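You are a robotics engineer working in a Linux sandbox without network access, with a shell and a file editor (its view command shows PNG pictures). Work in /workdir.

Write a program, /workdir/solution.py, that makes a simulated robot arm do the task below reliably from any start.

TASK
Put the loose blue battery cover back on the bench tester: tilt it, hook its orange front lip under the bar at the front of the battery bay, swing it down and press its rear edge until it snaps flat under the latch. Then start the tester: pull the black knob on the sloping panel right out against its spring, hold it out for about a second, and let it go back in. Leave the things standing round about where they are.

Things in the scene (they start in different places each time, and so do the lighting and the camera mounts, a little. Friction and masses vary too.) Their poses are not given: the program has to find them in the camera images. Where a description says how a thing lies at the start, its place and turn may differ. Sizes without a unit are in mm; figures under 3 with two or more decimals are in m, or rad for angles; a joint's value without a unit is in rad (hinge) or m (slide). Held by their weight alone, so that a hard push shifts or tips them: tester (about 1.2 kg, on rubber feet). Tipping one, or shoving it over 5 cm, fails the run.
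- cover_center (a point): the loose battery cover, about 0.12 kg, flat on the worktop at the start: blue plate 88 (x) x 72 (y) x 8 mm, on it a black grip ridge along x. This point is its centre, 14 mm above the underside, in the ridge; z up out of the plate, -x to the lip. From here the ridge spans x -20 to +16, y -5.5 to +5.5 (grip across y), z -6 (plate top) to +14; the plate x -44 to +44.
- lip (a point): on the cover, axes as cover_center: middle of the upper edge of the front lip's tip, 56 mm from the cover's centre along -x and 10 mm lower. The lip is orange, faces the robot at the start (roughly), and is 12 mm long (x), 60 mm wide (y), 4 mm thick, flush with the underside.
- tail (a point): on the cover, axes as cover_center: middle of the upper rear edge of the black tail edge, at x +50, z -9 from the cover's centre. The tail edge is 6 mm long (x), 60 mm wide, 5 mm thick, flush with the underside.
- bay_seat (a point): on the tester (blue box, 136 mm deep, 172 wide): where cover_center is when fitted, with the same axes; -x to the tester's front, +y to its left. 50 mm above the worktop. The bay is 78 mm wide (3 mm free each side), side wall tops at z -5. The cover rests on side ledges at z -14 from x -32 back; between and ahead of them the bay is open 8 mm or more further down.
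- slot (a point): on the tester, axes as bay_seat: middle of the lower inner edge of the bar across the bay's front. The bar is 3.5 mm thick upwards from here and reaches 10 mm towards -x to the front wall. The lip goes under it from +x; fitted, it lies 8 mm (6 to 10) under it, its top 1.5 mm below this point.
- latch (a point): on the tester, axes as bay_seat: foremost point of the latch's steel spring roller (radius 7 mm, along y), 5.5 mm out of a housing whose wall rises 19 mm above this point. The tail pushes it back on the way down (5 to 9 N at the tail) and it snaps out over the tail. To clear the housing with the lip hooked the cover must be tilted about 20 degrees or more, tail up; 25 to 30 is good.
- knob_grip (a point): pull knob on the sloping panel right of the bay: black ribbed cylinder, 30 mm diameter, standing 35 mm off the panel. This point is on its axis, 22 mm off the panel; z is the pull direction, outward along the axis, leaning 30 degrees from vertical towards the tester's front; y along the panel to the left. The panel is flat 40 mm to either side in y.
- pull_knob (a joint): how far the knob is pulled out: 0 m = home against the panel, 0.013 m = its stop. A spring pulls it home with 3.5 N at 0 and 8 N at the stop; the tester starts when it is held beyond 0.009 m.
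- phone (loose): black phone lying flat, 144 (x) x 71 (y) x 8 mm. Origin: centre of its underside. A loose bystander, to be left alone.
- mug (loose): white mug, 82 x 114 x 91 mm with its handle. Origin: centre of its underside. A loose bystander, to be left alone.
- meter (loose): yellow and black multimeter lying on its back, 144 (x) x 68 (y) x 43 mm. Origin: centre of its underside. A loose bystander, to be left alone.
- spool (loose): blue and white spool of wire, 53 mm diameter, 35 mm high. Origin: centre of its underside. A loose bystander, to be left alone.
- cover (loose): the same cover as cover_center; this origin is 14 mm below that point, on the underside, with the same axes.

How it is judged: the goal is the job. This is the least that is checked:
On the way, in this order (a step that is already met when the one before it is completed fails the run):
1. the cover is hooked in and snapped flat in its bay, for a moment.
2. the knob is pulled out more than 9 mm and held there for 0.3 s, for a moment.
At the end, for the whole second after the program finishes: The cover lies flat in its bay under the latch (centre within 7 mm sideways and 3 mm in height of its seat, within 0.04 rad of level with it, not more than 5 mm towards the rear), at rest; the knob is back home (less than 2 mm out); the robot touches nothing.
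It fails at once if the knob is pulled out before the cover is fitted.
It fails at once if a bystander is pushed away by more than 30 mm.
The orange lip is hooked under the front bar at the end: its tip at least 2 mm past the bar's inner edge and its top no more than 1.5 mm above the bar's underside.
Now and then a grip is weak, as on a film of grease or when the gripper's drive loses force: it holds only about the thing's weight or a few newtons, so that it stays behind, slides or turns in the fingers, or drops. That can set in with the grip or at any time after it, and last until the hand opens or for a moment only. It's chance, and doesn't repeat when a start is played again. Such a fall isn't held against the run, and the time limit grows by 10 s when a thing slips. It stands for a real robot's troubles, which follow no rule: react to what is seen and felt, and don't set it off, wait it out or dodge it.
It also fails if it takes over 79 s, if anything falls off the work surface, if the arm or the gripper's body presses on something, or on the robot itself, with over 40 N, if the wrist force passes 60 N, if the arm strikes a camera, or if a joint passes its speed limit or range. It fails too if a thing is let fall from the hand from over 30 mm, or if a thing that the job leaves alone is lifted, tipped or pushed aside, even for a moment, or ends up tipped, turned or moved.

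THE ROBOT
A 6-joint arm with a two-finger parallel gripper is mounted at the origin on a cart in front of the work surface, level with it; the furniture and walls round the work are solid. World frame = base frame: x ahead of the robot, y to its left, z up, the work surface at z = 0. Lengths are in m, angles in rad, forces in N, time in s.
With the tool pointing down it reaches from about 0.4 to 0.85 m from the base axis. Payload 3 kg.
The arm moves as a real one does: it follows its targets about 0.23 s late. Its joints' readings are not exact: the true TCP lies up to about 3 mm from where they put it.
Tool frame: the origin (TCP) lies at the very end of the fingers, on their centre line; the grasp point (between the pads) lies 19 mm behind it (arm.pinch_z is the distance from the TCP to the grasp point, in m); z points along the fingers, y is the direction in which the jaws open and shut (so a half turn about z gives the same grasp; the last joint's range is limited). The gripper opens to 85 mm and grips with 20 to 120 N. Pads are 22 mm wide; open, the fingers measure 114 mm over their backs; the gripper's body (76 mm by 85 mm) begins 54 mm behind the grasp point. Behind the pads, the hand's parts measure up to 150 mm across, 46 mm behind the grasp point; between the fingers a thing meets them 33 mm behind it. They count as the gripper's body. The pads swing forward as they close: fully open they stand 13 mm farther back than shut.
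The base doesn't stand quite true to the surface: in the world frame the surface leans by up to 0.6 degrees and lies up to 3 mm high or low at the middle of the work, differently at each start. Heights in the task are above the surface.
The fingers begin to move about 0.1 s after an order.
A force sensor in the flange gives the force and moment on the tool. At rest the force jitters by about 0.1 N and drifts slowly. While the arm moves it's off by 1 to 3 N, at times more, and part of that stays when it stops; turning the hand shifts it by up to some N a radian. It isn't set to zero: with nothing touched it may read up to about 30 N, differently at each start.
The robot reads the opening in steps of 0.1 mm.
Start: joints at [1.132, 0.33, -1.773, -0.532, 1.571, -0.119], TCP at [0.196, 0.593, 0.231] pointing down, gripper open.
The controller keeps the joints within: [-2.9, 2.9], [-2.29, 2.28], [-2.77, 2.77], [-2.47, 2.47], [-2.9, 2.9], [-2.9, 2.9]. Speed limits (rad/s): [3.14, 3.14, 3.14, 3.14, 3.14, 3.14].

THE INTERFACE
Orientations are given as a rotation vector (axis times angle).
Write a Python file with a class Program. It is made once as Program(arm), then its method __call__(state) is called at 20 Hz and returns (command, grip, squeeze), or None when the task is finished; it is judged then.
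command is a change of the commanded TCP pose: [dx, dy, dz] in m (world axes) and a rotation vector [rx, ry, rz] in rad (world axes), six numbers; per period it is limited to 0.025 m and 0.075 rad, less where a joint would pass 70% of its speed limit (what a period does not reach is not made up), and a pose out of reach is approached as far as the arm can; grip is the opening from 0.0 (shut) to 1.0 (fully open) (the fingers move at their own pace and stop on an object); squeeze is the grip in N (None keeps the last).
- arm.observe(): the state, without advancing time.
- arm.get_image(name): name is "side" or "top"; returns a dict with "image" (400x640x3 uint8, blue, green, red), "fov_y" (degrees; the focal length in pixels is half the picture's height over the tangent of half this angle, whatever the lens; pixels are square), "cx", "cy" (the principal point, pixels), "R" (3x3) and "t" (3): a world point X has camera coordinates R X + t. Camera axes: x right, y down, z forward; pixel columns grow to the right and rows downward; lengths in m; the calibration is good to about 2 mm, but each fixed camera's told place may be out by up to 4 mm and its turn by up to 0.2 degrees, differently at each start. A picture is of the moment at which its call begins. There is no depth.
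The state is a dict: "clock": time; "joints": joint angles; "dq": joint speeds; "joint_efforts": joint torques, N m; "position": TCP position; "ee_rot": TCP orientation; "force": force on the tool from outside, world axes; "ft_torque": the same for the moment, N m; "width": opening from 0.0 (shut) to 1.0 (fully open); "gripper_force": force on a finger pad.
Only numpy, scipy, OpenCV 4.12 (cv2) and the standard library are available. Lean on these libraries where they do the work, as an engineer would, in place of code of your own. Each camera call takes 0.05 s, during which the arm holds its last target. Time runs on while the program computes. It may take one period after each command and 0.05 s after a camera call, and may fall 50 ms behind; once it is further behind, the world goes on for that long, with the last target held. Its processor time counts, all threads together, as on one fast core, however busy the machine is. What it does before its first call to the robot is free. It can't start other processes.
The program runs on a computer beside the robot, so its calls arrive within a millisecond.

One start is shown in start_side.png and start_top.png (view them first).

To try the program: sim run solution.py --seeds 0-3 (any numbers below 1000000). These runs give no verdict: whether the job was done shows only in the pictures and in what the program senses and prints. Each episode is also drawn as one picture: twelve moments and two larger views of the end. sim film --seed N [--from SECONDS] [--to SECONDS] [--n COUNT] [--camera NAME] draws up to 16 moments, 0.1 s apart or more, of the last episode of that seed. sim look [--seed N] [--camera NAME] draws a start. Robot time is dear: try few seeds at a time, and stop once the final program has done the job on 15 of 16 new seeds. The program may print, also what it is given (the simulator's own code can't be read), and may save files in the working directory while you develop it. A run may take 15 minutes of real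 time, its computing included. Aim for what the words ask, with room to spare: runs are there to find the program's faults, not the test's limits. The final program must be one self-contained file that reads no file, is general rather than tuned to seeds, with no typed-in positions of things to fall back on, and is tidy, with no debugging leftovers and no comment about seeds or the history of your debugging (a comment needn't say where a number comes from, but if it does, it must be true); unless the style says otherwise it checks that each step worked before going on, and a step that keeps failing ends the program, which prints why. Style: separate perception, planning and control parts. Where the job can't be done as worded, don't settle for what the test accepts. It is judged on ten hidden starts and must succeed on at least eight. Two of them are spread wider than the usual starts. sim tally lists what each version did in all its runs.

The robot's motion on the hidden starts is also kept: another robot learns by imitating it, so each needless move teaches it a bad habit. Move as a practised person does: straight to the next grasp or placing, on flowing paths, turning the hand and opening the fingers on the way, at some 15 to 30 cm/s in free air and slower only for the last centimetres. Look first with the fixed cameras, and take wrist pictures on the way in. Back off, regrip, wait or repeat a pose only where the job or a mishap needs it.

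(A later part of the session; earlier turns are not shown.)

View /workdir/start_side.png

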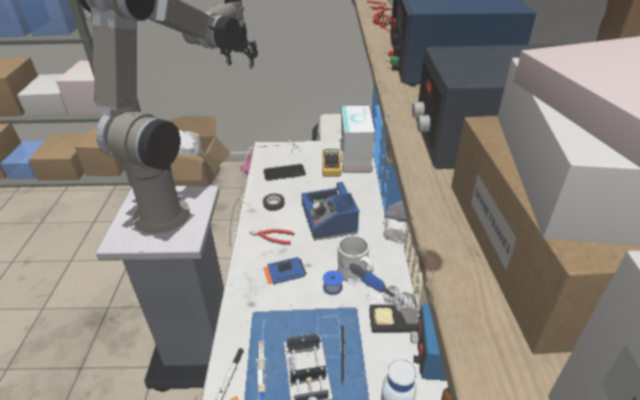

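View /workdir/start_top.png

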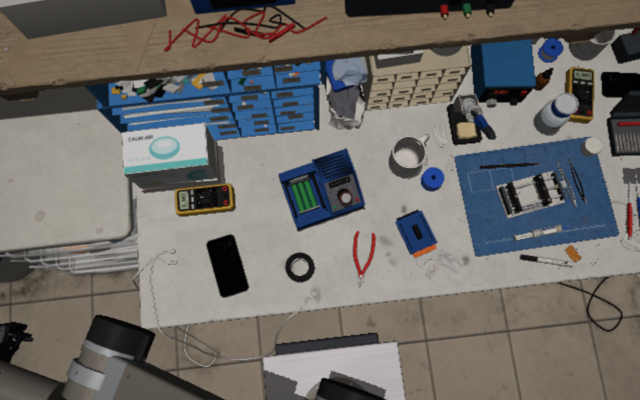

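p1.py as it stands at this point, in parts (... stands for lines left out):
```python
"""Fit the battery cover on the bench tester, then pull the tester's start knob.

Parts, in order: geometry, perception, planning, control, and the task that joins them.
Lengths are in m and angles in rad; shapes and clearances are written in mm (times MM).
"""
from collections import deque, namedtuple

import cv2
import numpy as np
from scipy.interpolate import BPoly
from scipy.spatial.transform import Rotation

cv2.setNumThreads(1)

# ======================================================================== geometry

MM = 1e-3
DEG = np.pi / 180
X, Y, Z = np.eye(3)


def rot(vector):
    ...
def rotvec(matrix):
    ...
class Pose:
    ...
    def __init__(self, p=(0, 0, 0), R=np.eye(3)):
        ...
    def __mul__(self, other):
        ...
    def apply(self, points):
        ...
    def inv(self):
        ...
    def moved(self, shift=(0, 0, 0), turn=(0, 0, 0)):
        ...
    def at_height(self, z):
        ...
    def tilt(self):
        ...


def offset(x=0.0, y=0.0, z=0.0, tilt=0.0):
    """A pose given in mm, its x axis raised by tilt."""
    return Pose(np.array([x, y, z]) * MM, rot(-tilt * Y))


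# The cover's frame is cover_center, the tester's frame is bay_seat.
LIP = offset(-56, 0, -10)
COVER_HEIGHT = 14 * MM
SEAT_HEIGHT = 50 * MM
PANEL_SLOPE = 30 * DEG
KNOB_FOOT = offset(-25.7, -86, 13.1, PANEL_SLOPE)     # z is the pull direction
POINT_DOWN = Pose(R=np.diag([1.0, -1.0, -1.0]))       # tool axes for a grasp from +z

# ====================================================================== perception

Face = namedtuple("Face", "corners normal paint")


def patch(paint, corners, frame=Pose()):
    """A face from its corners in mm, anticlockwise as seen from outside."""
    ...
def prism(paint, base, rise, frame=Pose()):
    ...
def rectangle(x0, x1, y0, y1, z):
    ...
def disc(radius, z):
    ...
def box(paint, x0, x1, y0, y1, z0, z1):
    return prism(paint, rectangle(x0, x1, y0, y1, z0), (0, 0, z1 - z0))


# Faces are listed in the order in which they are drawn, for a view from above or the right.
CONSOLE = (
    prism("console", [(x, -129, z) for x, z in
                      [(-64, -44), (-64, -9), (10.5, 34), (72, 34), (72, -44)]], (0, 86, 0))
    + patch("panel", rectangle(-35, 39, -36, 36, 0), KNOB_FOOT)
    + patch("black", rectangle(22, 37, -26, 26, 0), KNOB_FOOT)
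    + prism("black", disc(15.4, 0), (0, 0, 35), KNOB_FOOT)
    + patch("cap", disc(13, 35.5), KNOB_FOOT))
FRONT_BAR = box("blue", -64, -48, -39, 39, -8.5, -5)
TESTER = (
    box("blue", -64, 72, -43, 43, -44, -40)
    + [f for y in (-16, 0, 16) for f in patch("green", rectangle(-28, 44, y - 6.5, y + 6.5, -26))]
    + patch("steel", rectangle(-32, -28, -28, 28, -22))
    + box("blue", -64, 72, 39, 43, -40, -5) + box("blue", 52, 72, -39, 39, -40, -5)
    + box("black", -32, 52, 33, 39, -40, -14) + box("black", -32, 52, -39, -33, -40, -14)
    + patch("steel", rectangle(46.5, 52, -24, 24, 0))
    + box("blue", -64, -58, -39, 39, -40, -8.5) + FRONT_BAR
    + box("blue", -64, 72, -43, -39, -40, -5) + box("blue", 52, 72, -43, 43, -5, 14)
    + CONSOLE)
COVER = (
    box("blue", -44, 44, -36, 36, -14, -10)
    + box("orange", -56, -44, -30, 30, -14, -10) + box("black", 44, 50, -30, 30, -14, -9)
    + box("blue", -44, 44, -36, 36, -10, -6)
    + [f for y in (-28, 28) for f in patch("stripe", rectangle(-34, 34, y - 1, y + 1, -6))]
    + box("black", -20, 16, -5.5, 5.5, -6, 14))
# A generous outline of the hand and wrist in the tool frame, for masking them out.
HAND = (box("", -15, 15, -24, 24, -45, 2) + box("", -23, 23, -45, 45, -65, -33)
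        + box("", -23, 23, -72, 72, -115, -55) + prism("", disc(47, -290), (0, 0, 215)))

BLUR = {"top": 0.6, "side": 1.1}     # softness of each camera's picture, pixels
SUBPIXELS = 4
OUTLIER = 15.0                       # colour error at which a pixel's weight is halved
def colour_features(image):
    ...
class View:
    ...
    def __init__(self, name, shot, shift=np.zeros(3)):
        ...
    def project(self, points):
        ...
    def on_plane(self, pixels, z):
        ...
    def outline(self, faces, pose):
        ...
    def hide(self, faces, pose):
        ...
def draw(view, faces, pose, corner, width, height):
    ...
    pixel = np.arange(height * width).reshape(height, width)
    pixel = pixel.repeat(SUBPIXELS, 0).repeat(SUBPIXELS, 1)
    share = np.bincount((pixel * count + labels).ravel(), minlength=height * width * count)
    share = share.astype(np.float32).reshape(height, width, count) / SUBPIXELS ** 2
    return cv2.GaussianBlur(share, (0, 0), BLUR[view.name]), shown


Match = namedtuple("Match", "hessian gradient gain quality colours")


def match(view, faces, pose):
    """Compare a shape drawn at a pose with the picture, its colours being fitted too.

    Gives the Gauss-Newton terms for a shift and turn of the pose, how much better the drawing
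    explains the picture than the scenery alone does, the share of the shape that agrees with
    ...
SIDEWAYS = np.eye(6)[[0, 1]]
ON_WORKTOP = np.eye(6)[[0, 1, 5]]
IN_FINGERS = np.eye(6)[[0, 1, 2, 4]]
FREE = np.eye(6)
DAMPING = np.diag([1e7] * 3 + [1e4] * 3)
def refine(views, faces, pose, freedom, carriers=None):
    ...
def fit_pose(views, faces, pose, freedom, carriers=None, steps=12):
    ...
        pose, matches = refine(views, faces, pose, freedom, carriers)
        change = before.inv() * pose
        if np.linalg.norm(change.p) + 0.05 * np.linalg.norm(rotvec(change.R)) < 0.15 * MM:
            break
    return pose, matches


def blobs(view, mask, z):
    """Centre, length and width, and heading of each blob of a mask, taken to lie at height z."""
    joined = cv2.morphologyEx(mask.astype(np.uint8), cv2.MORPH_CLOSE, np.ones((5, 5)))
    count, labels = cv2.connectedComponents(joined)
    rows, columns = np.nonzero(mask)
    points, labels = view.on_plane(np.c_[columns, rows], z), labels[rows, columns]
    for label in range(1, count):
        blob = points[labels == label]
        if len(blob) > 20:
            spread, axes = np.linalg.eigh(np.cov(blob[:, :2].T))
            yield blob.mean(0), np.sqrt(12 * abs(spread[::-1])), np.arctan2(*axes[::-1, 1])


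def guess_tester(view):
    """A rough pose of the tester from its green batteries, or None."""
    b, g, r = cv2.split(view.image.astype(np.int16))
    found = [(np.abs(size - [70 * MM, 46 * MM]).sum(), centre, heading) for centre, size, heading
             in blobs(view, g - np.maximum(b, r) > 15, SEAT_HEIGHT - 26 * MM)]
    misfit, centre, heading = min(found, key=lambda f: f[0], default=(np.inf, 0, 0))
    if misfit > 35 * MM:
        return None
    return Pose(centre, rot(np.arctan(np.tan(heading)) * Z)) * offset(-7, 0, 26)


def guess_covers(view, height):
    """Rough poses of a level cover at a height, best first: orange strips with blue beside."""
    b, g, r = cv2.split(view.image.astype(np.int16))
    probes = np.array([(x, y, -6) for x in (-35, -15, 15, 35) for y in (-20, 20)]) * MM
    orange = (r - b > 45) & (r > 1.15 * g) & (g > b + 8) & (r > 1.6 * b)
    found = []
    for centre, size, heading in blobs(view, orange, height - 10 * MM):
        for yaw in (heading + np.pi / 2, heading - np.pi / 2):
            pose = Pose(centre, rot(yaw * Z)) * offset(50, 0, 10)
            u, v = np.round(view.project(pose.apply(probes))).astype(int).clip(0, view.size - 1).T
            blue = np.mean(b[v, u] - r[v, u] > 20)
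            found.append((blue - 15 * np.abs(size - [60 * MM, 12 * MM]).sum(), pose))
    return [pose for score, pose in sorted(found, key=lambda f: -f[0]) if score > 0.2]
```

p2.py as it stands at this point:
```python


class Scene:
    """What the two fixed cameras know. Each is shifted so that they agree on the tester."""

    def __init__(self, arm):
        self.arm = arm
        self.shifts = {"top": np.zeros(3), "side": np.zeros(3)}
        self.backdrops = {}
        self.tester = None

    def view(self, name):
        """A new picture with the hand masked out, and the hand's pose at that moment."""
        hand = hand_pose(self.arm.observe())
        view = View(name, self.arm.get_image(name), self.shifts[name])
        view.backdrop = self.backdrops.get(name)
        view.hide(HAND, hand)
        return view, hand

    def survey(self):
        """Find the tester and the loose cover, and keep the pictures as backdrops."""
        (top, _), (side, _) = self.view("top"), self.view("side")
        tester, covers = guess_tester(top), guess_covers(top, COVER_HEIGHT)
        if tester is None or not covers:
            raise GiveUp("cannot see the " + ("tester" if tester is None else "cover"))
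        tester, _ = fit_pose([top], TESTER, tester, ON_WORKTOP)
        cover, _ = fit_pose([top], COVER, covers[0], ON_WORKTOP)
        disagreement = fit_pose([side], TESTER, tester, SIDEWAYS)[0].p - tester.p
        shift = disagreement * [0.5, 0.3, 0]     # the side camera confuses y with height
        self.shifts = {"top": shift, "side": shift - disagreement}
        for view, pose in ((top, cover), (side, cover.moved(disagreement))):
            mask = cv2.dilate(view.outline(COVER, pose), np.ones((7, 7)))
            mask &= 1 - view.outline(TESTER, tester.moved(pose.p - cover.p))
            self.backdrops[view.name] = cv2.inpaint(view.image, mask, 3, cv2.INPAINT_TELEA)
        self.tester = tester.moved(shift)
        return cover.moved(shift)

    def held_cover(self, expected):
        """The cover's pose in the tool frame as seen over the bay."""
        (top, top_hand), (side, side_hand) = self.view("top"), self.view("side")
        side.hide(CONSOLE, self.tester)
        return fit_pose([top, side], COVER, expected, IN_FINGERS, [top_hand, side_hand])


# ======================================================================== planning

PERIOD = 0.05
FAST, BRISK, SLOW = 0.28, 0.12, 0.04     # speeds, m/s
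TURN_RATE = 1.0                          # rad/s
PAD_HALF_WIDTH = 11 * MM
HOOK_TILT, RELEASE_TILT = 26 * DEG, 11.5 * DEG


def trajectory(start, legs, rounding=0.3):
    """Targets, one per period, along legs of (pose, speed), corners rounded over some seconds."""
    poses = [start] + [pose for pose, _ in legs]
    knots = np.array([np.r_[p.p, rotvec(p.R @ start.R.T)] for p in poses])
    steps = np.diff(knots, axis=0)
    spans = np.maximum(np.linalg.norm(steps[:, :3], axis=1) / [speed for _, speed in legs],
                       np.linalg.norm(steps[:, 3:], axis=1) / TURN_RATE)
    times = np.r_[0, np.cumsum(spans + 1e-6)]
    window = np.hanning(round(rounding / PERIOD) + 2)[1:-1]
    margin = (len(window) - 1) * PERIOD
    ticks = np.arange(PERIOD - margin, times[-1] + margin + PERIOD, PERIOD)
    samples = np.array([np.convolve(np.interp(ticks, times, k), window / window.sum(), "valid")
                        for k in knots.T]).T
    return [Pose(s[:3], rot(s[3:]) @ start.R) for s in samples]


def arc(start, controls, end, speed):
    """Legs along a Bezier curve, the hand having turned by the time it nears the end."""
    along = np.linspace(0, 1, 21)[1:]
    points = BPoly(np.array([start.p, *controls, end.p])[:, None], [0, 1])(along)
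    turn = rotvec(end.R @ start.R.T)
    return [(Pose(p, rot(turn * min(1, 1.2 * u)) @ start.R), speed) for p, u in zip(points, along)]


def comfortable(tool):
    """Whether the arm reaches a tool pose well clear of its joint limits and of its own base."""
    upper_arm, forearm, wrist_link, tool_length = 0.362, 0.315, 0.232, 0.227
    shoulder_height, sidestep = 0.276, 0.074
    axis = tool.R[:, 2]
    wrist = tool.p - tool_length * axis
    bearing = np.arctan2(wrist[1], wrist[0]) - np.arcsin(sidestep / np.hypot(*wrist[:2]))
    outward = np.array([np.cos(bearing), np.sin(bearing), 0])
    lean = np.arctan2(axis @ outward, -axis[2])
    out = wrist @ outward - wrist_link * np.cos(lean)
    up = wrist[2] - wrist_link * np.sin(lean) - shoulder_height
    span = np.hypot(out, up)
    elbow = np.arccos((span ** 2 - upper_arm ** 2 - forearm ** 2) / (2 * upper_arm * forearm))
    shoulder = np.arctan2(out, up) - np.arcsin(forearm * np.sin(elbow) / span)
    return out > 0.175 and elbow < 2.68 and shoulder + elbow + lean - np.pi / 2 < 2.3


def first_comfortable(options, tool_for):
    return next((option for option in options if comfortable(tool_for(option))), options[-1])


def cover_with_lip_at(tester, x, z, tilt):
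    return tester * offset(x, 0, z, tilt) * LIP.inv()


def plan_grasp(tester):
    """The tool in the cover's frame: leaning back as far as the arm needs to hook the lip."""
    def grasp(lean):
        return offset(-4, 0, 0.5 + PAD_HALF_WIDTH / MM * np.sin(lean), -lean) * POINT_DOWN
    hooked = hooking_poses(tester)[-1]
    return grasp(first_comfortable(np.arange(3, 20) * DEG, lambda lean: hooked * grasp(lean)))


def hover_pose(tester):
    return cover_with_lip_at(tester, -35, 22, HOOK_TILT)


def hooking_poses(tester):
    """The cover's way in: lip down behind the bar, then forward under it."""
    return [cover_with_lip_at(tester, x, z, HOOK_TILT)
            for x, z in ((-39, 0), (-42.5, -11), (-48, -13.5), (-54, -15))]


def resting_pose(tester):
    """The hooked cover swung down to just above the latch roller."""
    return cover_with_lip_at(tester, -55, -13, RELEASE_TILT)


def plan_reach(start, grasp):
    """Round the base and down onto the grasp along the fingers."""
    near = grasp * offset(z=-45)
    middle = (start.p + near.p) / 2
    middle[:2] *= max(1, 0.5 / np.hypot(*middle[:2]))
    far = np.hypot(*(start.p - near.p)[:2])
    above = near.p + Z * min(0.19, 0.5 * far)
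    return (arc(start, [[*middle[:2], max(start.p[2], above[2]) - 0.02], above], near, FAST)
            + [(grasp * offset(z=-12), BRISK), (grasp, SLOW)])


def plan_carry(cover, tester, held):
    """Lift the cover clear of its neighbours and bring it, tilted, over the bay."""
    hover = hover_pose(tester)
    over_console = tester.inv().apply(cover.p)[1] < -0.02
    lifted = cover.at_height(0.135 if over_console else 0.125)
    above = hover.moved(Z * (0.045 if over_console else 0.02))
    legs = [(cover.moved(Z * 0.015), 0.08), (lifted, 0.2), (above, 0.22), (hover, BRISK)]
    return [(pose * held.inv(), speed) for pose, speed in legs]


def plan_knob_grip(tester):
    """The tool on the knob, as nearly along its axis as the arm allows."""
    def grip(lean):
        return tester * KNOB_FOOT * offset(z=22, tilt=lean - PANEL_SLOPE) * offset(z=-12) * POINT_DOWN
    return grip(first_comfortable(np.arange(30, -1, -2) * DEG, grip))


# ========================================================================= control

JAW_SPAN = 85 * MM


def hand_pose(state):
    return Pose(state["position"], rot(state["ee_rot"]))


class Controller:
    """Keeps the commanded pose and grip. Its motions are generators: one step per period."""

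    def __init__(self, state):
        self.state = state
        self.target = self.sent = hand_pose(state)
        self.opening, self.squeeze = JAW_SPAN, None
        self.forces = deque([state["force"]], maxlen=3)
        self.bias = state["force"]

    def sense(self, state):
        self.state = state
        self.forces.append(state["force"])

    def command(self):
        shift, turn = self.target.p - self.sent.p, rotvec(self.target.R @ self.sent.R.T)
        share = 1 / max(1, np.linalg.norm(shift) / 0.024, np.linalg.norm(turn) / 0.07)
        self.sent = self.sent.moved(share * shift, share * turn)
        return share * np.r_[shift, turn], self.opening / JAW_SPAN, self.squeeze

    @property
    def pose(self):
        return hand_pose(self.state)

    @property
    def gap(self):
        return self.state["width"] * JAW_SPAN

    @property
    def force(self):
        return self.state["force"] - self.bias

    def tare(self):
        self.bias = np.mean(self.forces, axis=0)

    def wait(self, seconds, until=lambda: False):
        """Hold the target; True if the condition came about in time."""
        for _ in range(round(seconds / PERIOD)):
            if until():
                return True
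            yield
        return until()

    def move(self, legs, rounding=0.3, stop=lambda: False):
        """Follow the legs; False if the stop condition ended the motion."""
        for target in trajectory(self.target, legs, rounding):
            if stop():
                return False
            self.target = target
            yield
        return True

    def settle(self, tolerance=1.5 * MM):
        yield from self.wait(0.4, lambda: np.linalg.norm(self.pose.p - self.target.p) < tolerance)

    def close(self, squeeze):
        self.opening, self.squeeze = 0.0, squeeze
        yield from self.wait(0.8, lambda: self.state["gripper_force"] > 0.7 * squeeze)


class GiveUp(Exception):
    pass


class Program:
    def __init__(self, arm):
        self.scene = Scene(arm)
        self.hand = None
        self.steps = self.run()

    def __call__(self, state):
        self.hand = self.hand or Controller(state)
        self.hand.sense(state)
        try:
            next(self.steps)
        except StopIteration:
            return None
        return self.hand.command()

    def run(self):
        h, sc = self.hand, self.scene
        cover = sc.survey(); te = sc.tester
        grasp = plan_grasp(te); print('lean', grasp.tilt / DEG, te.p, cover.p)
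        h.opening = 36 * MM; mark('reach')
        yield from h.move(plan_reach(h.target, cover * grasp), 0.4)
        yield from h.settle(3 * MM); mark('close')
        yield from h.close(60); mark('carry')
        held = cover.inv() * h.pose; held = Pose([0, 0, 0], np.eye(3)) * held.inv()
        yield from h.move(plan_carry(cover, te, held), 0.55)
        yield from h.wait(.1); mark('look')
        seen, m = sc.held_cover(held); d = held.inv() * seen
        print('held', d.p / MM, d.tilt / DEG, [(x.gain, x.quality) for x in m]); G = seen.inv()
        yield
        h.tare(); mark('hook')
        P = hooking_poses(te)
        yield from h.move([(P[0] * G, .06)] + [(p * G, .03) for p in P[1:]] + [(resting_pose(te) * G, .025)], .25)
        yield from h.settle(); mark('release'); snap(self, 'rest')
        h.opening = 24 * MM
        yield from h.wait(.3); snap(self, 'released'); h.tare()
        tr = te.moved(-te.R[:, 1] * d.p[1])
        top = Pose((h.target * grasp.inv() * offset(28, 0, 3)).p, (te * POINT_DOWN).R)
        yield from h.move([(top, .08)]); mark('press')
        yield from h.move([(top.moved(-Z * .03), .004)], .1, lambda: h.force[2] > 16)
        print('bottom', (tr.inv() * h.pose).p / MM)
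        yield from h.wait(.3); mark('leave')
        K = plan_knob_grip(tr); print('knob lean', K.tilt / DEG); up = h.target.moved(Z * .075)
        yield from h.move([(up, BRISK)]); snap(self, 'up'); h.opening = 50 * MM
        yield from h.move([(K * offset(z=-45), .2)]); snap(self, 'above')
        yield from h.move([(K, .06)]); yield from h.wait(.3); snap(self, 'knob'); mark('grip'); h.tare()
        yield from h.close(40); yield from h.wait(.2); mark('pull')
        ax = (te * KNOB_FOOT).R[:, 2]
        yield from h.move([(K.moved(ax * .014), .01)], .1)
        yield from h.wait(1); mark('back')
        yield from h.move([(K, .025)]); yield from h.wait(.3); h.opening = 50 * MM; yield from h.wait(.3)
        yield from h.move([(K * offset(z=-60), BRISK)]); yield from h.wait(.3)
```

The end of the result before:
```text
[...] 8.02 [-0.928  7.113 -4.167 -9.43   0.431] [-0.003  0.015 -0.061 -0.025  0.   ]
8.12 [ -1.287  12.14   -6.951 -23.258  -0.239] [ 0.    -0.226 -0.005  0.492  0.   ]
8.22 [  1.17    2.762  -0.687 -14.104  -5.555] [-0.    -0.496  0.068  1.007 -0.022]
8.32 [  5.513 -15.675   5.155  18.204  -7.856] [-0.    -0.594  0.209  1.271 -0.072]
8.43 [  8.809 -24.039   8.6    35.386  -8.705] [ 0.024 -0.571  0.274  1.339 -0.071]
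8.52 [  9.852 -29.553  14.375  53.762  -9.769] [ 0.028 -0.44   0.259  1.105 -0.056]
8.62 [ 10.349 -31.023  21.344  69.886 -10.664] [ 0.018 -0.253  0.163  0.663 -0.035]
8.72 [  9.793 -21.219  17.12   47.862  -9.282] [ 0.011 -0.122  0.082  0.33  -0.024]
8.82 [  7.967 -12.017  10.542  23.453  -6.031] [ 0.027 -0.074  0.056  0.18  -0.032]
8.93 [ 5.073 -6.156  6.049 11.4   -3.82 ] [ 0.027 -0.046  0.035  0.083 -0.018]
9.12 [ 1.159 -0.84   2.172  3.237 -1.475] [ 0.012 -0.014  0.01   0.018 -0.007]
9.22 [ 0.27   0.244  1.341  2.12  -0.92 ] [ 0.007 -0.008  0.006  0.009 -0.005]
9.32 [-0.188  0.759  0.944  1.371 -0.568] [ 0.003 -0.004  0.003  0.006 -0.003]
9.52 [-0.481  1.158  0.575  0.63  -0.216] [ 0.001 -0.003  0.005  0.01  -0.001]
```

```bash
cd /workdir; python3 - <<'E'
s=open('p1.py').read()
s=s.replace('''FRONT_BAR = box("blue", -64, -48, -39, 39, -8.5, -5)\n''','')
s=s.replace('''+ box("blue", -64, -58, -39, 39, -40, -8.5) + FRONT_BAR''','''+ box("blue", -64, -58, -39, 39, -40, -8.5) + box("blue", -64, -48, -39, 39, -8.5, -5)''')
s=s.replace('''# A generous''','''HOOKED_COVER = [face for face in COVER if face.paint != "orange"]
# A generous''')
s=s.replace("FREE = np","IN_BAY = np.eye(6)[[0, 2, 4]]\nFREE = np")
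s=s.replace('''def blobs(''','''def total_gain(matches):
    return sum(found.gain for found in matches)


def best_fit(views, faces, starts, freedom, carriers=None):
    """Fit from whichever of several starting poses does best in a short trial."""
    trials = [fit_pose(views, faces, start, freedom, carriers, steps=2) for start in starts]
    pose, _ = max(trials, key=lambda trial: total_gain(trial[1]))
    return fit_pose(views, faces, pose, freedom, carriers)


def is_orange(pixels):
    b, g, r = np.moveaxis(pixels.astype(np.int16), -1, 0)
    return (r - b > 40) & (r > 1.15 * g) & (g > b + 8) & (r > 1.5 * b)


def is_blue(pixels):
    return pixels[..., 0].astype(np.int16) - pixels[..., 2] > 20


def is_green(pixels):
    b, g, r = np.moveaxis(pixels.astype(np.int16), -1, 0)
    return g - np.maximum(b, r) > 15


def coloured_share(view, test, pose, xs, ys, z):
    """The share of the unhidden points of a grid (mm, in a pose's frame) that pass a test."""
    points = pose.apply(np.array([(x, y, z) for x in xs for y in ys]) * MM)
    u, v = np.round(view.project(points)).astype(int).clip(0, view.size - 1).T
    visible = view.hidden[v, u] == 0
    return np.sum(test(view.image[v, u]) & visible) / max(1, visible.sum())


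def blobs(''')
s=s[:s.index("def guess_tester")]+'''def guess_tester(view):
    """A rough pose of the tester from its green batteries, or None."""
    found = [(np.abs(size - [70 * MM, 46 * MM]).sum(), centre, heading) for centre, size, heading
             in blobs(view, is_green(view.image), SEAT_HEIGHT - 26 * MM)]
    misfit, centre, heading = min(found, key=lambda f: f[0], default=(np.inf, 0, 0))
    if misfit > 35 * MM:
        return None
    return Pose(centre, rot(np.arctan(np.tan(heading)) * Z)) * offset(-7, 0, 26)


def guess_covers(view, height):
    """Rough poses of a level cover at a height, best first: orange strips with blue beside."""
    found = []
    for centre, size, heading in blobs(view, is_orange(view.image), height - 10 * MM):
        for yaw in (heading + np.pi / 2, heading - np.pi / 2):
            pose = Pose(centre, rot(yaw * Z)) * offset(50, 0, 10)
            blue = coloured_share(view, is_blue, pose, (-35, -15, 15, 35), (-20, 20), -6)
            found.append((blue - 15 * np.abs(size - [60 * MM, 12 * MM]).sum(), pose))
    return [pose for score, pose in sorted(found, key=lambda f: -f[0]) if score > 0.2]
'''
s=s.replace('''

# The cover's frame is''','''

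def cover_with_lip_at(tester, x, z, tilt):
    return tester * offset(x, 0, z, tilt) * LIP.inv()


def lip_in_bay(tester, cover):
    x, y, z = (tester.inv() * cover * LIP).p / MM
    return -62 < x < -40 and abs(y) < 10 and z < -7


def is_hooked(tester, cover):
    """Whether the cover lies square in the bay, lip under the bar, on the latch or under it."""
    lip = tester.inv() * cover * LIP
    return (lip_in_bay(tester, cover) and lip.p[0] < -51 * MM and abs(lip.p[1]) < 5 * MM
            and lip.tilt < 15 * DEG and lip.R[1, 1] > np.cos(6 * DEG))


# The cover's frame is''')
a=s.index("# The cover's frame is");b=s.index("# ====================================================================== perception")
blk=s[a:b];s=s[:a]+s[b:];s=s.replace("def cover_with_lip_at",blk+"\ndef cover_with_lip_at",1)
s=s.replace('''def cover_with_lip_at''','''def hand_pose(state):
    return Pose(state["position"], rot(state["ee_rot"]))


def cover_with_lip_at''',1)
s=s.replace('''# ======================================================================== geometry''','''
class Mishap(Exception):
    """A step did not work, but may be tried again."""


class GiveUp(Exception):
    """The job cannot be finished."""


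# ======================================================================== geometry''')
open('p1.py','w').write(s)
E
cat > p2.py <<'E'


def looks_like_cover(found):
    """Whether a match is good and found blue for the plate (the first feature is blue - red)."""
    return found.quality > 0.5 and found.gain > 40 and found.colours["blue"][0] > 10


class Scene:
    """What the two fixed cameras know. Each is shifted so that they agree on the tester."""

    def __init__(self, arm):
        self.arm = arm
        self.shifts = {"top": np.zeros(3), "side": np.zeros(3)}
        self.backdrops = {}
        self.tester = None

    def view(self, name):
        """A new picture with the hand masked out, and the hand's pose at that moment."""
        hand = hand_pose(self.arm.observe())
        view = View(name, self.arm.get_image(name), self.shifts[name])
        view.backdrop = self.backdrops.get(name)
        view.hide(HAND, hand)
        return view, hand

    def survey(self):
        """Find the tester and the loose cover, and keep the pictures as backdrops."""
        (top, _), (side, _) = self.view("top"), self.view("side")
        tester, covers = guess_tester(top), guess_covers(top, COVER_HEIGHT)
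        if tester is None or not covers:
            raise GiveUp("cannot see the " + ("tester" if tester is None else "cover"))
        tester, _ = fit_pose([top], TESTER, tester, ON_WORKTOP)
        cover, _ = fit_pose([top], COVER, covers[0], ON_WORKTOP)
        disagreement = fit_pose([side], TESTER, tester, SIDEWAYS)[0].p - tester.p
        for view, shift in ((top, np.zeros(3)), (side, disagreement)):
            mask = cv2.dilate(view.outline(COVER, cover.moved(shift)), np.ones((7, 7)))
            mask &= 1 - view.outline(TESTER, tester.moved(shift))
            self.backdrops[view.name] = cv2.inpaint(view.image, mask, 3, cv2.INPAINT_TELEA)
        shift = disagreement * [0.5, 0.3, 0]     # the side camera confuses y with height
        self.shifts = {"top": shift, "side": shift - disagreement}
        self.tester = tester.moved(shift)
        return cover.moved(shift)

    def follow_tester(self, top, cover):
        """Take note if the tester has been nudged."""
        view = copy(top)
        view.backdrop, view.hidden = None, top.hidden | top.outline(COVER, cover)
        tester, _ = fit_pose([view], TESTER, self.tester, ON_WORKTOP)
        if np.linalg.norm(tester.p - self.tester.p) > 1.5 * MM:
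            self.tester = tester

    def held_cover(self, expected, nudged):
        """The cover's pose in the tool frame as seen over the bay, or None."""
        (top, top_hand), (side, side_hand) = self.view("top"), self.view("side")
        if nudged:
            self.follow_tester(top, top_hand * expected)
        side.hide(CONSOLE, self.tester)
        slips = (offset(y=-3), offset(y=3), offset(z=-8),
                 offset(tilt=-14 * DEG), offset(tilt=14 * DEG))
        held, matches = best_fit([top, side], COVER, [expected * slip for slip in slips],
                                 IN_FINGERS, [top_hand, side_hand])
        return held if looks_like_cover(matches[1]) else None

    def lip_on_bar(self, view):
        return coloured_share(view, is_orange, self.tester, (-56, -53), range(-24, 25, 4), -3) > 0.4

    def cover_is_hooked(self):
        """Whether the side camera shows the cover, let go in the bay, resting hooked."""
        side, _ = self.view("side")
        side.hide(CONSOLE, self.tester)
        starts = [cover_with_lip_at(self.tester, x, z, tilt * DEG)
                  for x, z, tilt in ((-56, -14.5, 10), (-47, -17, 20), (-56, -1, 4))]
        cover, _ = best_fit([side], HOOKED_COVER, starts, IN_BAY)
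        return is_hooked(self.tester, cover) and not self.lip_on_bar(side)

    def cover_is_seated(self):
        """Whether the top camera shows the cover at its seat with its lip under the bar."""
        top, _ = self.view("top")
        cover, (found,) = fit_pose([top], HOOKED_COVER, self.tester, SIDEWAYS, steps=4)
        return (looks_like_cover(found) and np.linalg.norm(cover.p - self.tester.p) < 5 * MM
                and not self.lip_on_bar(top))

    def cover_left_at(self, pose):
        """The cover's pose if the side camera shows it lying on the worktop close to a pose."""
        side, _ = self.view("side")
        side.backdrop = None
        if self.tester.inv().apply(pose.p)[1] > 0:
            side.hide(TESTER, self.tester)
        cover, (found,) = fit_pose([side], COVER, pose, ON_WORKTOP)
        close = np.linalg.norm(cover.p - pose.p) < 12 * MM
        return cover if close and looks_like_cover(found) and found.colours["orange"][0] < -30 else None

    def search(self):
        """Find the cover wherever it has come to rest: on the worktop, the tester or in the bay."""
        (top, _), (side, _) = self.view("top"), self.view("side")
        past_console, past_tester = copy(side), copy(side)
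        past_console.hidden = side.hidden | side.outline(CONSOLE, self.tester)
        past_tester.hidden = side.hidden | side.outline(TESTER, self.tester)

        def fitted(faces, pose, steps, freedom=FREE):
            _, y, z = self.tester.inv().apply(pose.p) / MM
            other = side if y < -40 else past_tester if y > 45 and z < -10 else past_console
            pose, matches = fit_pose([top, other], faces, pose, freedom, steps=steps)
            return Candidate(total_gain(matches), faces, pose, matches[0])

        pivot = offset(-50, 0, -10)
        starts = [(HOOKED_COVER, cover_with_lip_at(self.tester, x, z, tilt * DEG))
                  for x, z, tilt in ((-56, -10, 0), (-56, -14.5, 10), (-49, -17, 20))]
        for height in np.arange(COVER_HEIGHT, 0.12, 0.016):
            for guess in guess_covers(top, height)[:2]:
                starts += [(COVER, guess * pivot * Pose(R=rot([roll, -tilt, 0])) * pivot.inv())
                           for tilt in (-0.4, 0, 0.4) for roll in (-0.4, 0, 0.4)]
        trials = sorted((fitted(faces, pose, 1) for faces, pose in starts), key=lambda c: -c.gain)
        best = max((fitted(c.faces, c.pose, 20) for c in trials[:5]), key=lambda c: c.gain)
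        if not looks_like_cover(best.top):
            raise GiveUp("cannot find the cover lying ridge up")
        cover = best.pose
        if cover.p[2] < COVER_HEIGHT + 7 * MM and cover.R[2, 2] > np.cos(7 * DEG):
            cover = fit_pose([top], COVER, cover.levelled(COVER_HEIGHT), ON_WORKTOP)[0]
        self.follow_tester(top, cover)
        return cover


# ======================================================================== planning
# A path is a list of legs: (pose of the tool, speed on the way there).

PERIOD = 0.05
FAST, BRISK, SLOW = 0.28, 0.12, 0.04     # m/s
TURN_RATE = 0.8                          # rad/s
HOOK_TILT, RELEASE_TILT = 26 * DEG, 11.5 * DEG
PLATE_TOP = -6 * MM                      # in the tester's frame, when the cover is fitted
KNOB_PULL = 14 * MM                      # the knob's travel, and the give in the fingers


def trajectory(start, legs, rounding):
    """Targets, one per period, along a path whose corners are rounded over some seconds."""
    poses = [start] + [pose for pose, _ in legs]
    knots = np.array([np.r_[p.p, rotvec(p.R @ start.R.T)] for p in poses])
    steps = np.diff(knots, axis=0)
    spans = np.maximum(np.linalg.norm(steps[:, :3], axis=1) / [speed for _, speed in legs],
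                       np.linalg.norm(steps[:, 3:], axis=1) / TURN_RATE)
    times = np.r_[0, np.cumsum(spans + 1e-6)]
    window = np.hanning(round(rounding / PERIOD) + 2)[1:-1]
    margin = (len(window) - 1) * PERIOD
    ticks = np.arange(PERIOD - margin, times[-1] + margin + PERIOD, PERIOD)
    samples = np.array([np.convolve(np.interp(ticks, times, k), window / window.sum(), "valid")
                        for k in knots.T]).T
    return [Pose(s[:3], rot(s[3:]) @ start.R) for s in samples]


def arc(start, controls, end, speed):
    """Legs along a Bezier curve, the hand having turned by the time it nears the end."""
    along = np.linspace(0, 1, 21)[1:]
    points = BPoly(np.array([start.p, *controls, end.p])[:, None], [0, 1])(along)
    turn = rotvec(end.R @ start.R.T)
    return [(Pose(p, rot(turn * min(1, 1.2 * u)) @ start.R), speed) for p, u in zip(points, along)]


def comfortable(tool):
    """Whether the arm reaches a tool pose well clear of its joint limits and of its own base."""
    upper_arm, forearm, wrist_link, tool_length = 0.362, 0.315, 0.232, 0.227
    shoulder_height, sidestep = 0.276, 0.074
    axis = tool.R[:, 2]
    wrist = tool.p - tool_length * axis
    bearing = np.arctan2(wrist[1], wrist[0]) - np.arcsin(sidestep / np.hypot(*wrist[:2]))
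    outward = np.array([np.cos(bearing), np.sin(bearing), 0])
    lean = np.arctan2(axis @ outward, -axis[2])
    out = wrist @ outward - wrist_link * np.cos(lean)
    up = wrist[2] - wrist_link * np.sin(lean) - shoulder_height
    span = np.hypot(out, up)
    elbow = np.arccos((span ** 2 - upper_arm ** 2 - forearm ** 2) / (2 * upper_arm * forearm))
    shoulder = np.arctan2(out, up) - np.arcsin(forearm * np.sin(elbow) / span)
    return out > 0.175 and elbow < 2.68 and shoulder + elbow + lean - np.pi / 2 < 2.3


def first_comfortable(options, tool_for):
    return next((option for option in options if comfortable(tool_for(option))), options[-1])


def hover_pose(tester):
    return cover_with_lip_at(tester, -35, 22, HOOK_TILT)


def way_in(tester):
    """The cover's path from the hover: lip down behind the bar, then forward under it."""
    return [(cover_with_lip_at(tester, x, z, HOOK_TILT), speed) for x, z, speed in
            ((-36, 14, 0.05), (-39.5, -2, 0.05), (-42.5, -11, 0.03), (-48, -13.5, 0.025),
             (-54, -15, 0.025))]


def plan_grasp(tester):
    """The tool in the cover's frame: leaning back as far as the arm needs to hook the lip."""
    def grasp(lean):     # the lower corners of the pads stay 6.5 mm above the plate
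        return offset(-4, 0, 0.5 + 11 * np.sin(lean), -lean) * POINT_DOWN
    hooked, _ = way_in(tester)[-1]
    return grasp(first_comfortable(np.arange(3, 20) * DEG, lambda lean: hooked * grasp(lean)))


def plan_reach(start, goal):
    """To the goal, arriving along the fingers; from afar, in a curve round the base."""
    near = goal * offset(z=-45)
    arrival = [(goal * offset(z=-12), BRISK), (goal, SLOW)]
    distance = np.hypot(*(start.p - near.p)[:2])
    if distance < 0.03:
        return [(goal * offset(z=-22), BRISK)] + arrival
    above = near.p + Z * min(0.19, 0.08 + 0.3 * distance)
    middle = (start.p + near.p)[:2] / 2
    middle *= max(1, 0.5 / np.hypot(*middle))
    return arc(start, [[*middle, max(start.p[2], above[2]) - 0.02], above], near, FAST) + arrival


def for_tool(cover_legs, held):
    return [(pose * held.inv(), speed) for pose, speed in cover_legs]


def crossing_heights(tester, cover):
    """Cover poses over a place and over the bay between which it clears what stands there."""
    past_console = tester.inv().apply(cover.p)[1] < -0.02
    return (cover.at_height(max(0.135 if past_console else 0.125, cover.p[2] + 0.03)),
            hover_pose(tester).moved(Z * (0.045 if past_console else 0.02)))


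def plan_carry(tester, cover, held):
    """Lift the cover clear and bring it, tilted, over the bay."""
    if lip_in_bay(tester, cover):
        x, _, z = (tester.inv() * cover * LIP).p / MM
        legs = [(cover_with_lip_at(tester, x, z, HOOK_TILT), SLOW), way_in(tester)[2]]
    else:
        lifted, over_bay = crossing_heights(tester, cover)
        legs = [(cover.moved(Z * 0.015), 0.08), (lifted, 0.2), (over_bay, 0.22)]
    return for_tool(legs + [(hover_pose(tester), 0.1)], held)


def plan_set_down(tester, place, held):
    """From over the bay back to a place on the worktop."""
    lifted, over_bay = crossing_heights(tester, place)
    return for_tool([(over_bay, BRISK), (lifted, 0.2), (place.moved(Z * 0.02), 0.15),
                     (place.moved(Z * 0.003), 0.025)], held)


def plan_hook(tester, held):
    """Hook the lip, then swing the tail down to just above the latch roller."""
    return for_tool(way_in(tester) + [(cover_with_lip_at(tester, -55, -13, RELEASE_TILT), 0.014)],
                    held)


def press_pose(tester, height):
    """The fingertips over the cover's rear edge, at a height above the fitted plate."""
    return (tester * offset(27) * POINT_DOWN).moved(Z * (PLATE_TOP + height))


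def plan_knob_grip(tester):
    """The tool on the knob, as nearly along its axis as the arm allows."""
    def grip(lean):
        return tester * KNOB_FOOT * offset(z=23, tilt=lean - PANEL_SLOPE) * offset(z=-12) * POINT_DOWN
    return grip(first_comfortable(np.arange(24, -1, -2) * DEG, grip))


def plan_to_knob(start, grip):
    """Up out of the bay, over the console's edge and down on the knob."""
    near = grip * offset(z=-32)
    controls = [start.p + Z * 0.085, (grip * offset(z=-80)).p]
    return arc(start, controls, near, 0.18) + [(grip * offset(z=-10), 0.1), (grip, SLOW)]


def plan_out_of_view(start, tester):
    """Up, and round to the left of both the tester and where the hand was."""
    bearing = max(np.arctan2(pose.p[1], pose.p[0]) for pose in (start, tester)) + 0.55
    aside = Pose([0.46 * np.cos(bearing), 0.46 * np.sin(bearing), 0.2], (tester * POINT_DOWN).R)
    up = start.moved(Z * max(0.01, 0.15 - start.p[2]))
    return [(up, 0.18), (aside, FAST)]


# ========================================================================= control

JAW_SPAN = 85 * MM
BUMP = 9.0     # N: a sudden change of force that means the hand has run into something


class Controller:
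    """Keeps the commanded pose and grip. Its motions are generators: one step per period."""

    def __init__(self, state):
        self.state = state
        self.target = self.sent = hand_pose(state)
        self.trail = []
        self.opening, self.squeeze = JAW_SPAN, None
        self.readings = deque([state["force"]], maxlen=8)
        self.bias = state["force"]

    def sense(self, state):
        self.state = state
        self.readings.append(state["force"])

    def command(self):
        shift, turn = self.target.p - self.sent.p, rotvec(self.target.R @ self.sent.R.T)
        share = 1 / max(1, np.linalg.norm(shift) / 0.024, np.linalg.norm(turn) / 0.07)
        self.sent = self.sent.moved(share * shift, share * turn)
        return share * np.r_[shift, turn], self.opening / JAW_SPAN, self.squeeze

    @property
    def pose(self):
        return hand_pose(self.state)

    @property
    def gap(self):
        return self.state["width"] * JAW_SPAN

    @property
    def force(self):
        return self.state["force"] - self.bias

    @property
    def steady_reading(self):
        return np.mean(list(self.readings)[-3:], axis=0)

    def tare(self):
        self.bias = self.steady_reading

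    def bumped(self):
        return np.linalg.norm(self.readings[-1] - self.readings[0]) > BUMP

    def wait(self, seconds, until=lambda: False):
        for _ in range(round(seconds / PERIOD)):
            if until():
                return
            yield

    def move(self, legs, rounding=0.3, stop=lambda: False):
        """Follow a path. If the stop condition comes about, stay where the hand is: False."""
        self.trail = [self.target]
        for target in trajectory(self.target, legs, rounding):
            if stop():
                self.target = self.pose
                return False
            self.target = target
            self.trail.append(target)
            yield
        return True

    def retrace(self):
        """Go back along the last path from where the hand is."""
        here = np.argmin([np.linalg.norm(pose.p - self.pose.p) for pose in self.trail])
        yield from self.move([(pose, SLOW) for pose in self.trail[here::-1]])

    def settle(self, tolerance, stop=lambda: False):
        """Let the arm catch up with its target; as with move, False if it was stopped."""
        yield from self.wait(0.5, lambda: stop()
                             or np.linalg.norm(self.pose.p - self.target.p) < tolerance)
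        if stop():
            self.target = self.pose
        return not stop()

    def arrive(self, legs, tolerance, rounding=0.3, stop=lambda: False):
        return ((yield from self.move(legs, rounding, stop))
                and (yield from self.settle(tolerance, stop)))

    def close(self, squeeze):
        self.opening, self.squeeze = 0.0, squeeze
        yield from self.wait(0.6, lambda: self.state["gripper_force"] > 0.7 * squeeze)

    def open(self, opening):
        self.opening = opening
        yield from self.wait(0.6, lambda: self.gap > opening - 6 * MM)


# ============================================================================ task

ATTEMPTS = 4
RIDGE_OPENING, LOOSE_OPENING, KNOB_OPENING = 36 * MM, 24 * MM, 50 * MM
RIDGE_SQUEEZE, KNOB_SQUEEZE = 60.0, 40.0     # N
BLOCKED, LATCH_PASSED, PRESSED_HOME = 8.0, 15.0, 9.0     # N
KNOB_OUT = 7.0     # N: the spring's pull with the knob 10 mm out


class Task:
    """The steps of the job. Each checks its outcome and raises Mishap if it went wrong."""

    def __init__(self, scene, hand):
        self.scene, self.hand = scene, hand
        self.cover = self.spare_place = scene.survey()
        self.held = None              # the cover in the tool frame
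        self.drift = np.zeros(3)      # from where the cameras put the tester to where the arm does

    @property
    def tester(self):
        """The tester in the arm's own coordinates."""
        return self.scene.tester.moved(self.drift)

    def run(self):
        yield from self.persist("fit the cover", self.fit_cover, self.recover_cover)
        yield from self.persist("pull the knob", self.pull_knob, self.return_to_knob)
        yield from self.hand.arrive([(self.hand.target * offset(z=-50), BRISK)], 5 * MM)

    @staticmethod
    def persist(what, step, recover):
        for attempt in range(ATTEMPTS):
            try:
                if attempt:
                    yield from recover()
                return (yield from step(retry=attempt > 0))
            except Mishap as mishap:
                print(f"Attempt {attempt + 1} to {what}: {mishap}.")
        raise GiveUp(f"could not {what} in {ATTEMPTS} attempts")

    def holding_ridge(self):
        return 5 * MM < self.hand.gap < 15 * MM

    def fit_cover(self, retry):
        if is_hooked(self.scene.tester, self.cover):
            self.hand.opening = LOOSE_OPENING
            to_rear_edge = plan_reach(self.hand.target, press_pose(self.tester, 18 * MM))
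        else:
            if not self.holding_ridge():
                yield from self.pick()
                yield from self.carry()
            yield from self.align(retry)
            yield from self.hook()
            to_rear_edge = [(press_pose(self.tester, 18 * MM), 0.09)]
        yield from self.press(to_rear_edge)
        yield from self.go_to_knob()

    def pick(self):
        hand, grasp = self.hand, plan_grasp(self.scene.tester)
        goal = self.cover * grasp
        if self.cover.R[2, 2] < np.cos(50 * DEG) or self.cover.R[0, 0] < np.cos(120 * DEG):
            raise GiveUp("the cover lies so that the hand cannot take it")
        hand.opening = RIDGE_OPENING
        if not (yield from hand.arrive(plan_reach(hand.target, goal), 3 * MM, 0.4, hand.bumped)):
            short = np.linalg.norm(hand.pose.p - goal.p)
            yield from hand.arrive([(hand.target * offset(z=-3), SLOW)], MM, 0.1)
            if short > 7 * MM:
                raise Mishap("the hand touched something on the way to the cover")
        yield from hand.close(RIDGE_SQUEEZE)
        if not self.holding_ridge():
            raise Mishap("the fingers missed the ridge")
        across = self.cover.R[:, 1]     # the fingers have centred the ridge between them
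        self.cover = self.cover.moved(across * (across @ (hand.pose.p - self.cover.p)))
        self.held = hand.pose.inv() * self.cover

    def carry(self):
        path = plan_carry(self.scene.tester, self.cover, self.held)
        if not (yield from self.hand.arrive(path, 8 * MM, 0.55, lambda: not self.holding_ridge())):
            raise Mishap("the cover slipped out of the fingers")

    def align(self, nudged):
        """See the held cover against the bay: this takes out camera error, arm error and slip."""
        seen = self.scene.held_cover(self.held, nudged)
        yield
        if not self.holding_ridge():
            raise Mishap("the cover slipped out of the fingers")
        nominal = plan_grasp(self.scene.tester).inv()
        if seen is None or abs((nominal.inv() * seen).tilt) > 7 * DEG:
            yield from self.set_down(seen or self.held)
            raise Mishap("the cover had turned in the fingers")
        axes = self.scene.tester.R
        error = axes.T @ self.hand.pose.R @ (nominal.p - seen.p)
        limit = np.array([4, 12, 3]) * MM     # more than this, along the pads, is slip
        self.drift = axes @ np.clip(error, -limit, limit)
        self.held = seen

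    def set_down(self, held):
        hand = self.hand
        path = plan_set_down(self.scene.tester, self.spare_place, held)
        yield from hand.arrive(path, 2 * MM, 0.5, lambda: hand.bumped() or not self.holding_ridge())
        self.cover = self.spare_place
        yield from hand.open(RIDGE_OPENING)

    def hook(self):
        hand = self.hand
        hand.tare()

        def trouble():
            return np.linalg.norm(hand.force) > BLOCKED or not self.holding_ridge()

        if not (yield from hand.arrive(plan_hook(self.scene.tester, self.held), 2 * MM, 0.3, trouble)):
            if not self.holding_ridge():
                raise Mishap("the cover slipped out of the fingers")
            yield from hand.retrace()
            yield from hand.settle(3 * MM)
            raise Mishap("the cover caught on its way in")
        yield from hand.open(LOOSE_OPENING)
        if not self.scene.cover_is_hooked():
            raise Mishap("the lip is not under the bar")

    def press(self, to_rear_edge):
        """Push the rear edge past the latch, then gently on until the cover is felt to lie flat."""
        hand = self.hand
        if not (yield from hand.move(to_rear_edge, 0.25, hand.bumped)):
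            raise Mishap("the hand touched something on the way to the rear edge")
        hand.tare()
        if (yield from hand.move([(press_pose(self.tester, 4 * MM), 0.014)], 0.1,
                                 lambda: hand.force[2] > LATCH_PASSED)):
            yield from hand.move([(press_pose(self.tester, -9 * MM), 0.006)], 0.05,
                                 lambda: hand.force[2] > PRESSED_HOME)
        height = hand.pose.p[2] - press_pose(self.tester, 0).p[2]
        if abs(height) > 7 * MM:
            raise Mishap("the cover did not go flat under the latch")
        self.drift[2] += height

    def go_to_knob(self):
        """Go to the knob, and look at the cover as the hand uncovers it."""
        hand = self.hand
        path = plan_to_knob(hand.target, plan_knob_grip(self.tester))

        def open_on_the_way():
            if hand.pose.p[2] > self.tester.p[2] + 0.01:
                hand.opening = KNOB_OPENING
            return hand.opening == KNOB_OPENING and hand.pose.p[2] > 0.07 and hand.bumped()

        if not (yield from hand.move(path, 0.3, open_on_the_way)):
            raise Mishap("the hand touched something on the way to the knob")
        if not self.scene.cover_is_seated():
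            raise Mishap("the cover is not at its seat")

    def recover_cover(self):
        """Unless it is still in the hand, find where the cover lies now."""
        hand = self.hand
        if self.holding_ridge():
            return
        yield from hand.open(max(RIDGE_OPENING, hand.opening))
        cover = None
        if self.cover.p[2] < COVER_HEIGHT + MM and np.hypot(*(hand.pose.p - self.cover.p)[:2]) < 0.025:
            cover = self.scene.cover_left_at(self.cover)
        if cover is None:
            yield from hand.arrive(plan_out_of_view(hand.target, self.scene.tester), 20 * MM, 0.5)
            cover = self.scene.search()
        self.cover = cover

    def pull_knob(self, retry):
        """Pull, hold and let go. The drop in force on letting go tells how far out the knob was."""
        hand, outward = self.hand, (self.tester * KNOB_FOOT).R[:, 2]
        yield from hand.settle(2 * MM)
        hand.tare()
        yield from hand.close(KNOB_SQUEEZE)
        if not 22 * MM < hand.gap < 34 * MM:
            raise Mishap("the fingers missed the knob")
        yield from hand.arrive([(hand.target.moved(outward * KNOB_PULL), 0.025)], MM, 0.2)
        hold = []
        while len(hold) < 1 / PERIOD:
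            yield
            hold.append(-hand.steady_reading @ outward)
            if hold[-1] + hand.bias @ outward < KNOB_OUT - 2.5:
                raise Mishap("the knob slipped in the fingers")
        yield from hand.open(KNOB_OPENING)
        yield from hand.wait(0.1)
        if min(hold) + hand.steady_reading @ outward < KNOB_OUT:
            raise Mishap("the knob did not stay right out")

    def return_to_knob(self):
        yield from self.hand.open(KNOB_OPENING)
        yield from self.hand.move([(plan_knob_grip(self.tester), SLOW)], 0.2)


class Program:
    def __init__(self, arm):
        self.scene = Scene(arm)
        self.hand = self.steps = None

    def __call__(self, state):
        try:
            if self.steps is None:
                self.hand = Controller(state)
                self.steps = Task(self.scene, self.hand).run()
            self.hand.sense(state)
            next(self.steps)
        except StopIteration:
            print("Done: the cover is fitted and the knob was pulled.")
            return None
        except GiveUp as reason:
            print(f"Giving up: {reason}.")
            return None
        return self.hand.command()
E
python3 - <<'E'
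s=open('/workdir/p1.py').read()
s=s.replace("from collections import deque, namedtuple\n","from collections import deque, namedtuple\nfrom copy import copy\n")
s=s.replace('''Match = namedtuple("Match", "hessian gradient gain quality colours")''','''Match = namedtuple("Match", "hessian gradient gain quality colours")
Candidate = namedtuple("Candidate", "gain faces pose top")''')
s=s.replace('''    @property
    def tilt''','''    def levelled(self, z):
        return Pose([*self.p[:2], z], rot(np.arctan2(self.R[1, 0], self.R[0, 0]) * Z))

    @property
    def tilt''')
open('/workdir/p1.py','w').write(s)
E
cat p1.py p2.py > solution.py
cat >> hook.py <<'E'
def _wrapgen(name):
    f=getattr(Task,name)
    def g(s,*a,**k):
        mark(name);t0=s.hand.state['clock'];n0=len(_LOG)
        try: return (yield from f(s,*a,**k))
        finally:
            L=_LOG[n0:];x=''
            if name=='hook' and L: F=np.array([s.scene.tester.R.T@(l[1]['force']-l[4]) for l in L]);x='Fmax %s Fmin %s'%(F.max(0),F.min(0))
            if name in('align','press'): x='drift %s'%(s.scene.tester.R.T@s.drift/MM)
            if name=='pick': x='tester %s %.0f cover %s lean %.0f'%(s.scene.tester.p/MM,np.arcsin(s.scene.tester.R[1,0])/DEG,s.cover.p/MM,-plan_grasp(s.scene.tester).tilt/DEG)
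            if name=='pull_knob' and len(L)>12: o=(s.tester*KNOB_FOOT).R[:,2];x='pull %.1f (pre-tare %.1f)'%((L[-1][1]['force']-L[-10][1]['force'])@o,(L[-1][4]-L[-10][1]['force'])@o)
            if x: print(' %s %.1f-%.1f %s'%(name,t0,s.hand.state['clock'],x))
    setattr(Task,name,g)
for _n in 'pick carry align hook press go_to_knob recover_cover pull_knob return_to_knob'.split():_wrapgen(_n)
_bf=best_fit
_SC=[]
def best_fit(views,faces,starts,freedom,carriers=None):
    p,m=_bf(views,faces,starts,freedom,carriers);te=_SC[0].tester
    d=(plan_grasp(te)*p) if carriers else te.inv()*p*LIP
    print('  fit','held' if carriers else 'rest',d.p/MM,'%.1f'%(d.tilt/DEG),[(int(x.gain),round(float(x.quality),2)) for x in m]);return p,m
_si=Scene.__init__
def _i(s,a):_si(s,a);_SC.append(s)
Scene.__init__=_i
E
cat > mk.sh <<'E'
cd /workdir; cat solution.py hook.py $1 > dev.py
E
sh mk.sh; sim run dev.py --seeds 1-4
```

```text
seed 1: ran (18.31 s, 0.21 s of it while the program computed)
  peaks (forces smoothed over 0.04 s; joint_speed as a share of its limit): {'wrist_N': 14.55, 'joint_speed': 0.35}
  printed:
     pick 0.0-4.9 tester [501.51 -15.36  50.  ] 13 cover [ 451.55 -227.09   14.  ] lean 3
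      fit held [-1.47  4.42 -3.18] 0.1 [(157, 0.94), (296, 0.82)]
     align 7.6-7.8 drift [-0.09 -4.41  3.  ]
      fit rest [-59.2    0.   -13.09] 6.1 [(68, 0.84)]
     hook 7.8-10.7 Fmax [2.34 1.43 1.6 ] Fmin [-0.79 -0.48 -1.01]
     press 10.7-14.2 drift [-0.09 -4.41 -1.1 ]
    Attempt 1 to fit the cover: the hand touched something on the way to the knob.
    Giving up: cannot find the cover lying ridge up.
    key 0.00783
seed 2: ran (25.29 s, 0.29 s of it while the program computed)
  peaks (forces smoothed over 0.04 s; joint_speed as a share of its limit): {'wrist_N': 13.18, 'joint_speed': 0.54}
  printed:
     pick 0.0-5.0 tester [526.95  48.62  50.  ] -12 cover [ 472.52 -276.6    14.  ] lean 3
      fit held [-1.88  4.09 -4.2 ] 0.6 [(73, 0.91), (218, 0.79)]
     align 8.2-8.4 drift [-0.16 -4.09  3.  ]
      fit rest [-55.67   0.   -31.67] 20.3 [(76, 0.81)]
     hook 8.4-11.3 Fmax [1.37 0.72 2.17] Fmin [-1.73 -1.39 -0.9 ]
    Attempt 1 to fit the cover: the lip is not under the bar.
     press 13.5-18.7 drift [-0.16 -4.09 -0.62]
     pull_knob 20.4-23.2 pull 9.7 (pre-tare 9.7)
    Done: the cover is fitted and the knob was pulled.
    key 0.01823
seed 3: ran (32.16 s, 0.46 s of it while the program computed)
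  peaks (forces smoothed over 0.04 s; joint_speed as a share of its limit): {'wrist_N': 14.84, 'joint_speed': 0.47}
  printed:
     pick 0.0-4.8 tester [501.54  33.92  50.  ] 6 cover [ 410.05 -194.04   14.  ] lean 5
      fit held [ 0.   -1.95 -6.59] 2.8 [(110, 0.92), (291, 0.81)]
     align 7.6-7.8 drift [-2.88  1.96  3.  ]
      fit rest [-69.91  -0.   -18.23] 13.5 [(77, 0.76)]
     hook 7.8-10.8 Fmax [6.99 1.08 3.29] Fmin [-4.47 -1.05 -5.29]
    Attempt 1 to fit the cover: the lip is not under the bar.
     pick 12.9-15.8 tester [498.75  33.66  50.  ] 7 cover [492.68  33.44  55.05] lean 5
    Attempt 2 to fit the cover: the cover slipped out of the fingers.
     pick 18.9-21.8 tester [498.69  31.72  50.  ] 7 cover [492.06  29.9   53.65] lean 5
      fit held [ 0.36 -0.57 -6.9 ] 1.4 [(158, 0.92), (296, 0.78)]
     align 23.7-23.9 drift [-3.53  0.5   3.  ]
     hook 23.9-26.6 Fmax [7.51 0.79 4.2 ] Fmin [-0.07 -1.76 -1.54]
    Attempt 3 to fit the cover: the cover caught on its way in.
      fit held [ 0.34 -0.22 -7.  ] 1.5 [(141, 0.91), (302, 0.78)]
     align 26.6-26.8 drift [-3.55  0.17  3.  ]
     hook 26.8-30.9 Fmax [ 7.11  8.49 12.92] Fmin [-6.72 -0.54 -5.18]
    Attempt 4 to fit the cover: the cover caught on its way in.
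    Giving up: could not fit the cover in 4 attempts.
    key 0.01422
seed 4: ran (41.53 s, 0.88 s of it while the program computed)
  peaks (forces smoothed over 0.04 s; joint_speed as a share of its limit): {'wrist_N': 31.98, 'joint_speed': 0.48}
  printed:
     pick 0.0-4.8 tester [541.65  43.26  50.  ] -12 cover [ 520.91 -177.04   14.  ] lean 3
      fit held [-4.03  1.59 -3.53] -6.8 [(92, 0.9), (261, 0.85)]
     align 7.5-7.6 drift [ 2.06 -1.59  3.  ]
      fit rest [-57.24  -0.   -28.98] 18.1 [(79, 0.87)]
     hook 7.6-10.6 Fmax [1.85 0.95 3.12] Fmin [-1.34 -0.91 -0.32]
    Attempt 1 to fit the cover: the lip is not under the bar.
     pick 12.9-15.8 tester [541.65  43.26  50.  ] -12 cover [535.46  45.76  55.06] lean 3
      fit held [-0.73  2.01  0.26] 1.3 [(107, 0.9), (260, 0.83)]
     align 17.6-17.8 drift [ 0.77 -2.01  0.09]
      fit rest [-66.98   0.     0.27] -0.2 [(75, 0.78)]
     hook 17.8-20.9 Fmax [2.81 2.71 3.7 ] Fmin [-5.19 -2.19 -1.4 ]
    Attempt 2 to fit the cover: the lip is not under the bar.
     press 23.1-27.8 drift [ 0.77 -2.01  0.18]
    Attempt 3 to fit the cover: the hand touched something on the way to the knob.
     pick 30.5-33.7 tester [541.65  43.26  50.  ] -12 cover [541.19  45.11  44.56] lean 3
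      fit held [-2.52  0.52  3.09] 1.6 [(141, 0.89), (203, 0.83)]
     align 35.8-35.9 drift [ 3.62 -0.52 -1.66]
     hook 35.9-40.2 Fmax [ 1.27  0.86 15.18] Fmin [-4.12 -5.26 -1.52]
    Attempt 4 to fit the cover: the cover caught on its way in.
    Giving up: could not fit the cover in 4 attempts.
    key 0.03147
seed 1 drawn, picture: /workdir/pics/film_20_1.png
seed 2 drawn, picture: /workdir/pics/film_20_2.png
seed 3 drawn, picture: /workdir/pics/film_20_3.png
seed 4 drawn, picture: /workdir/pics/film_20_4.png
4 run
```

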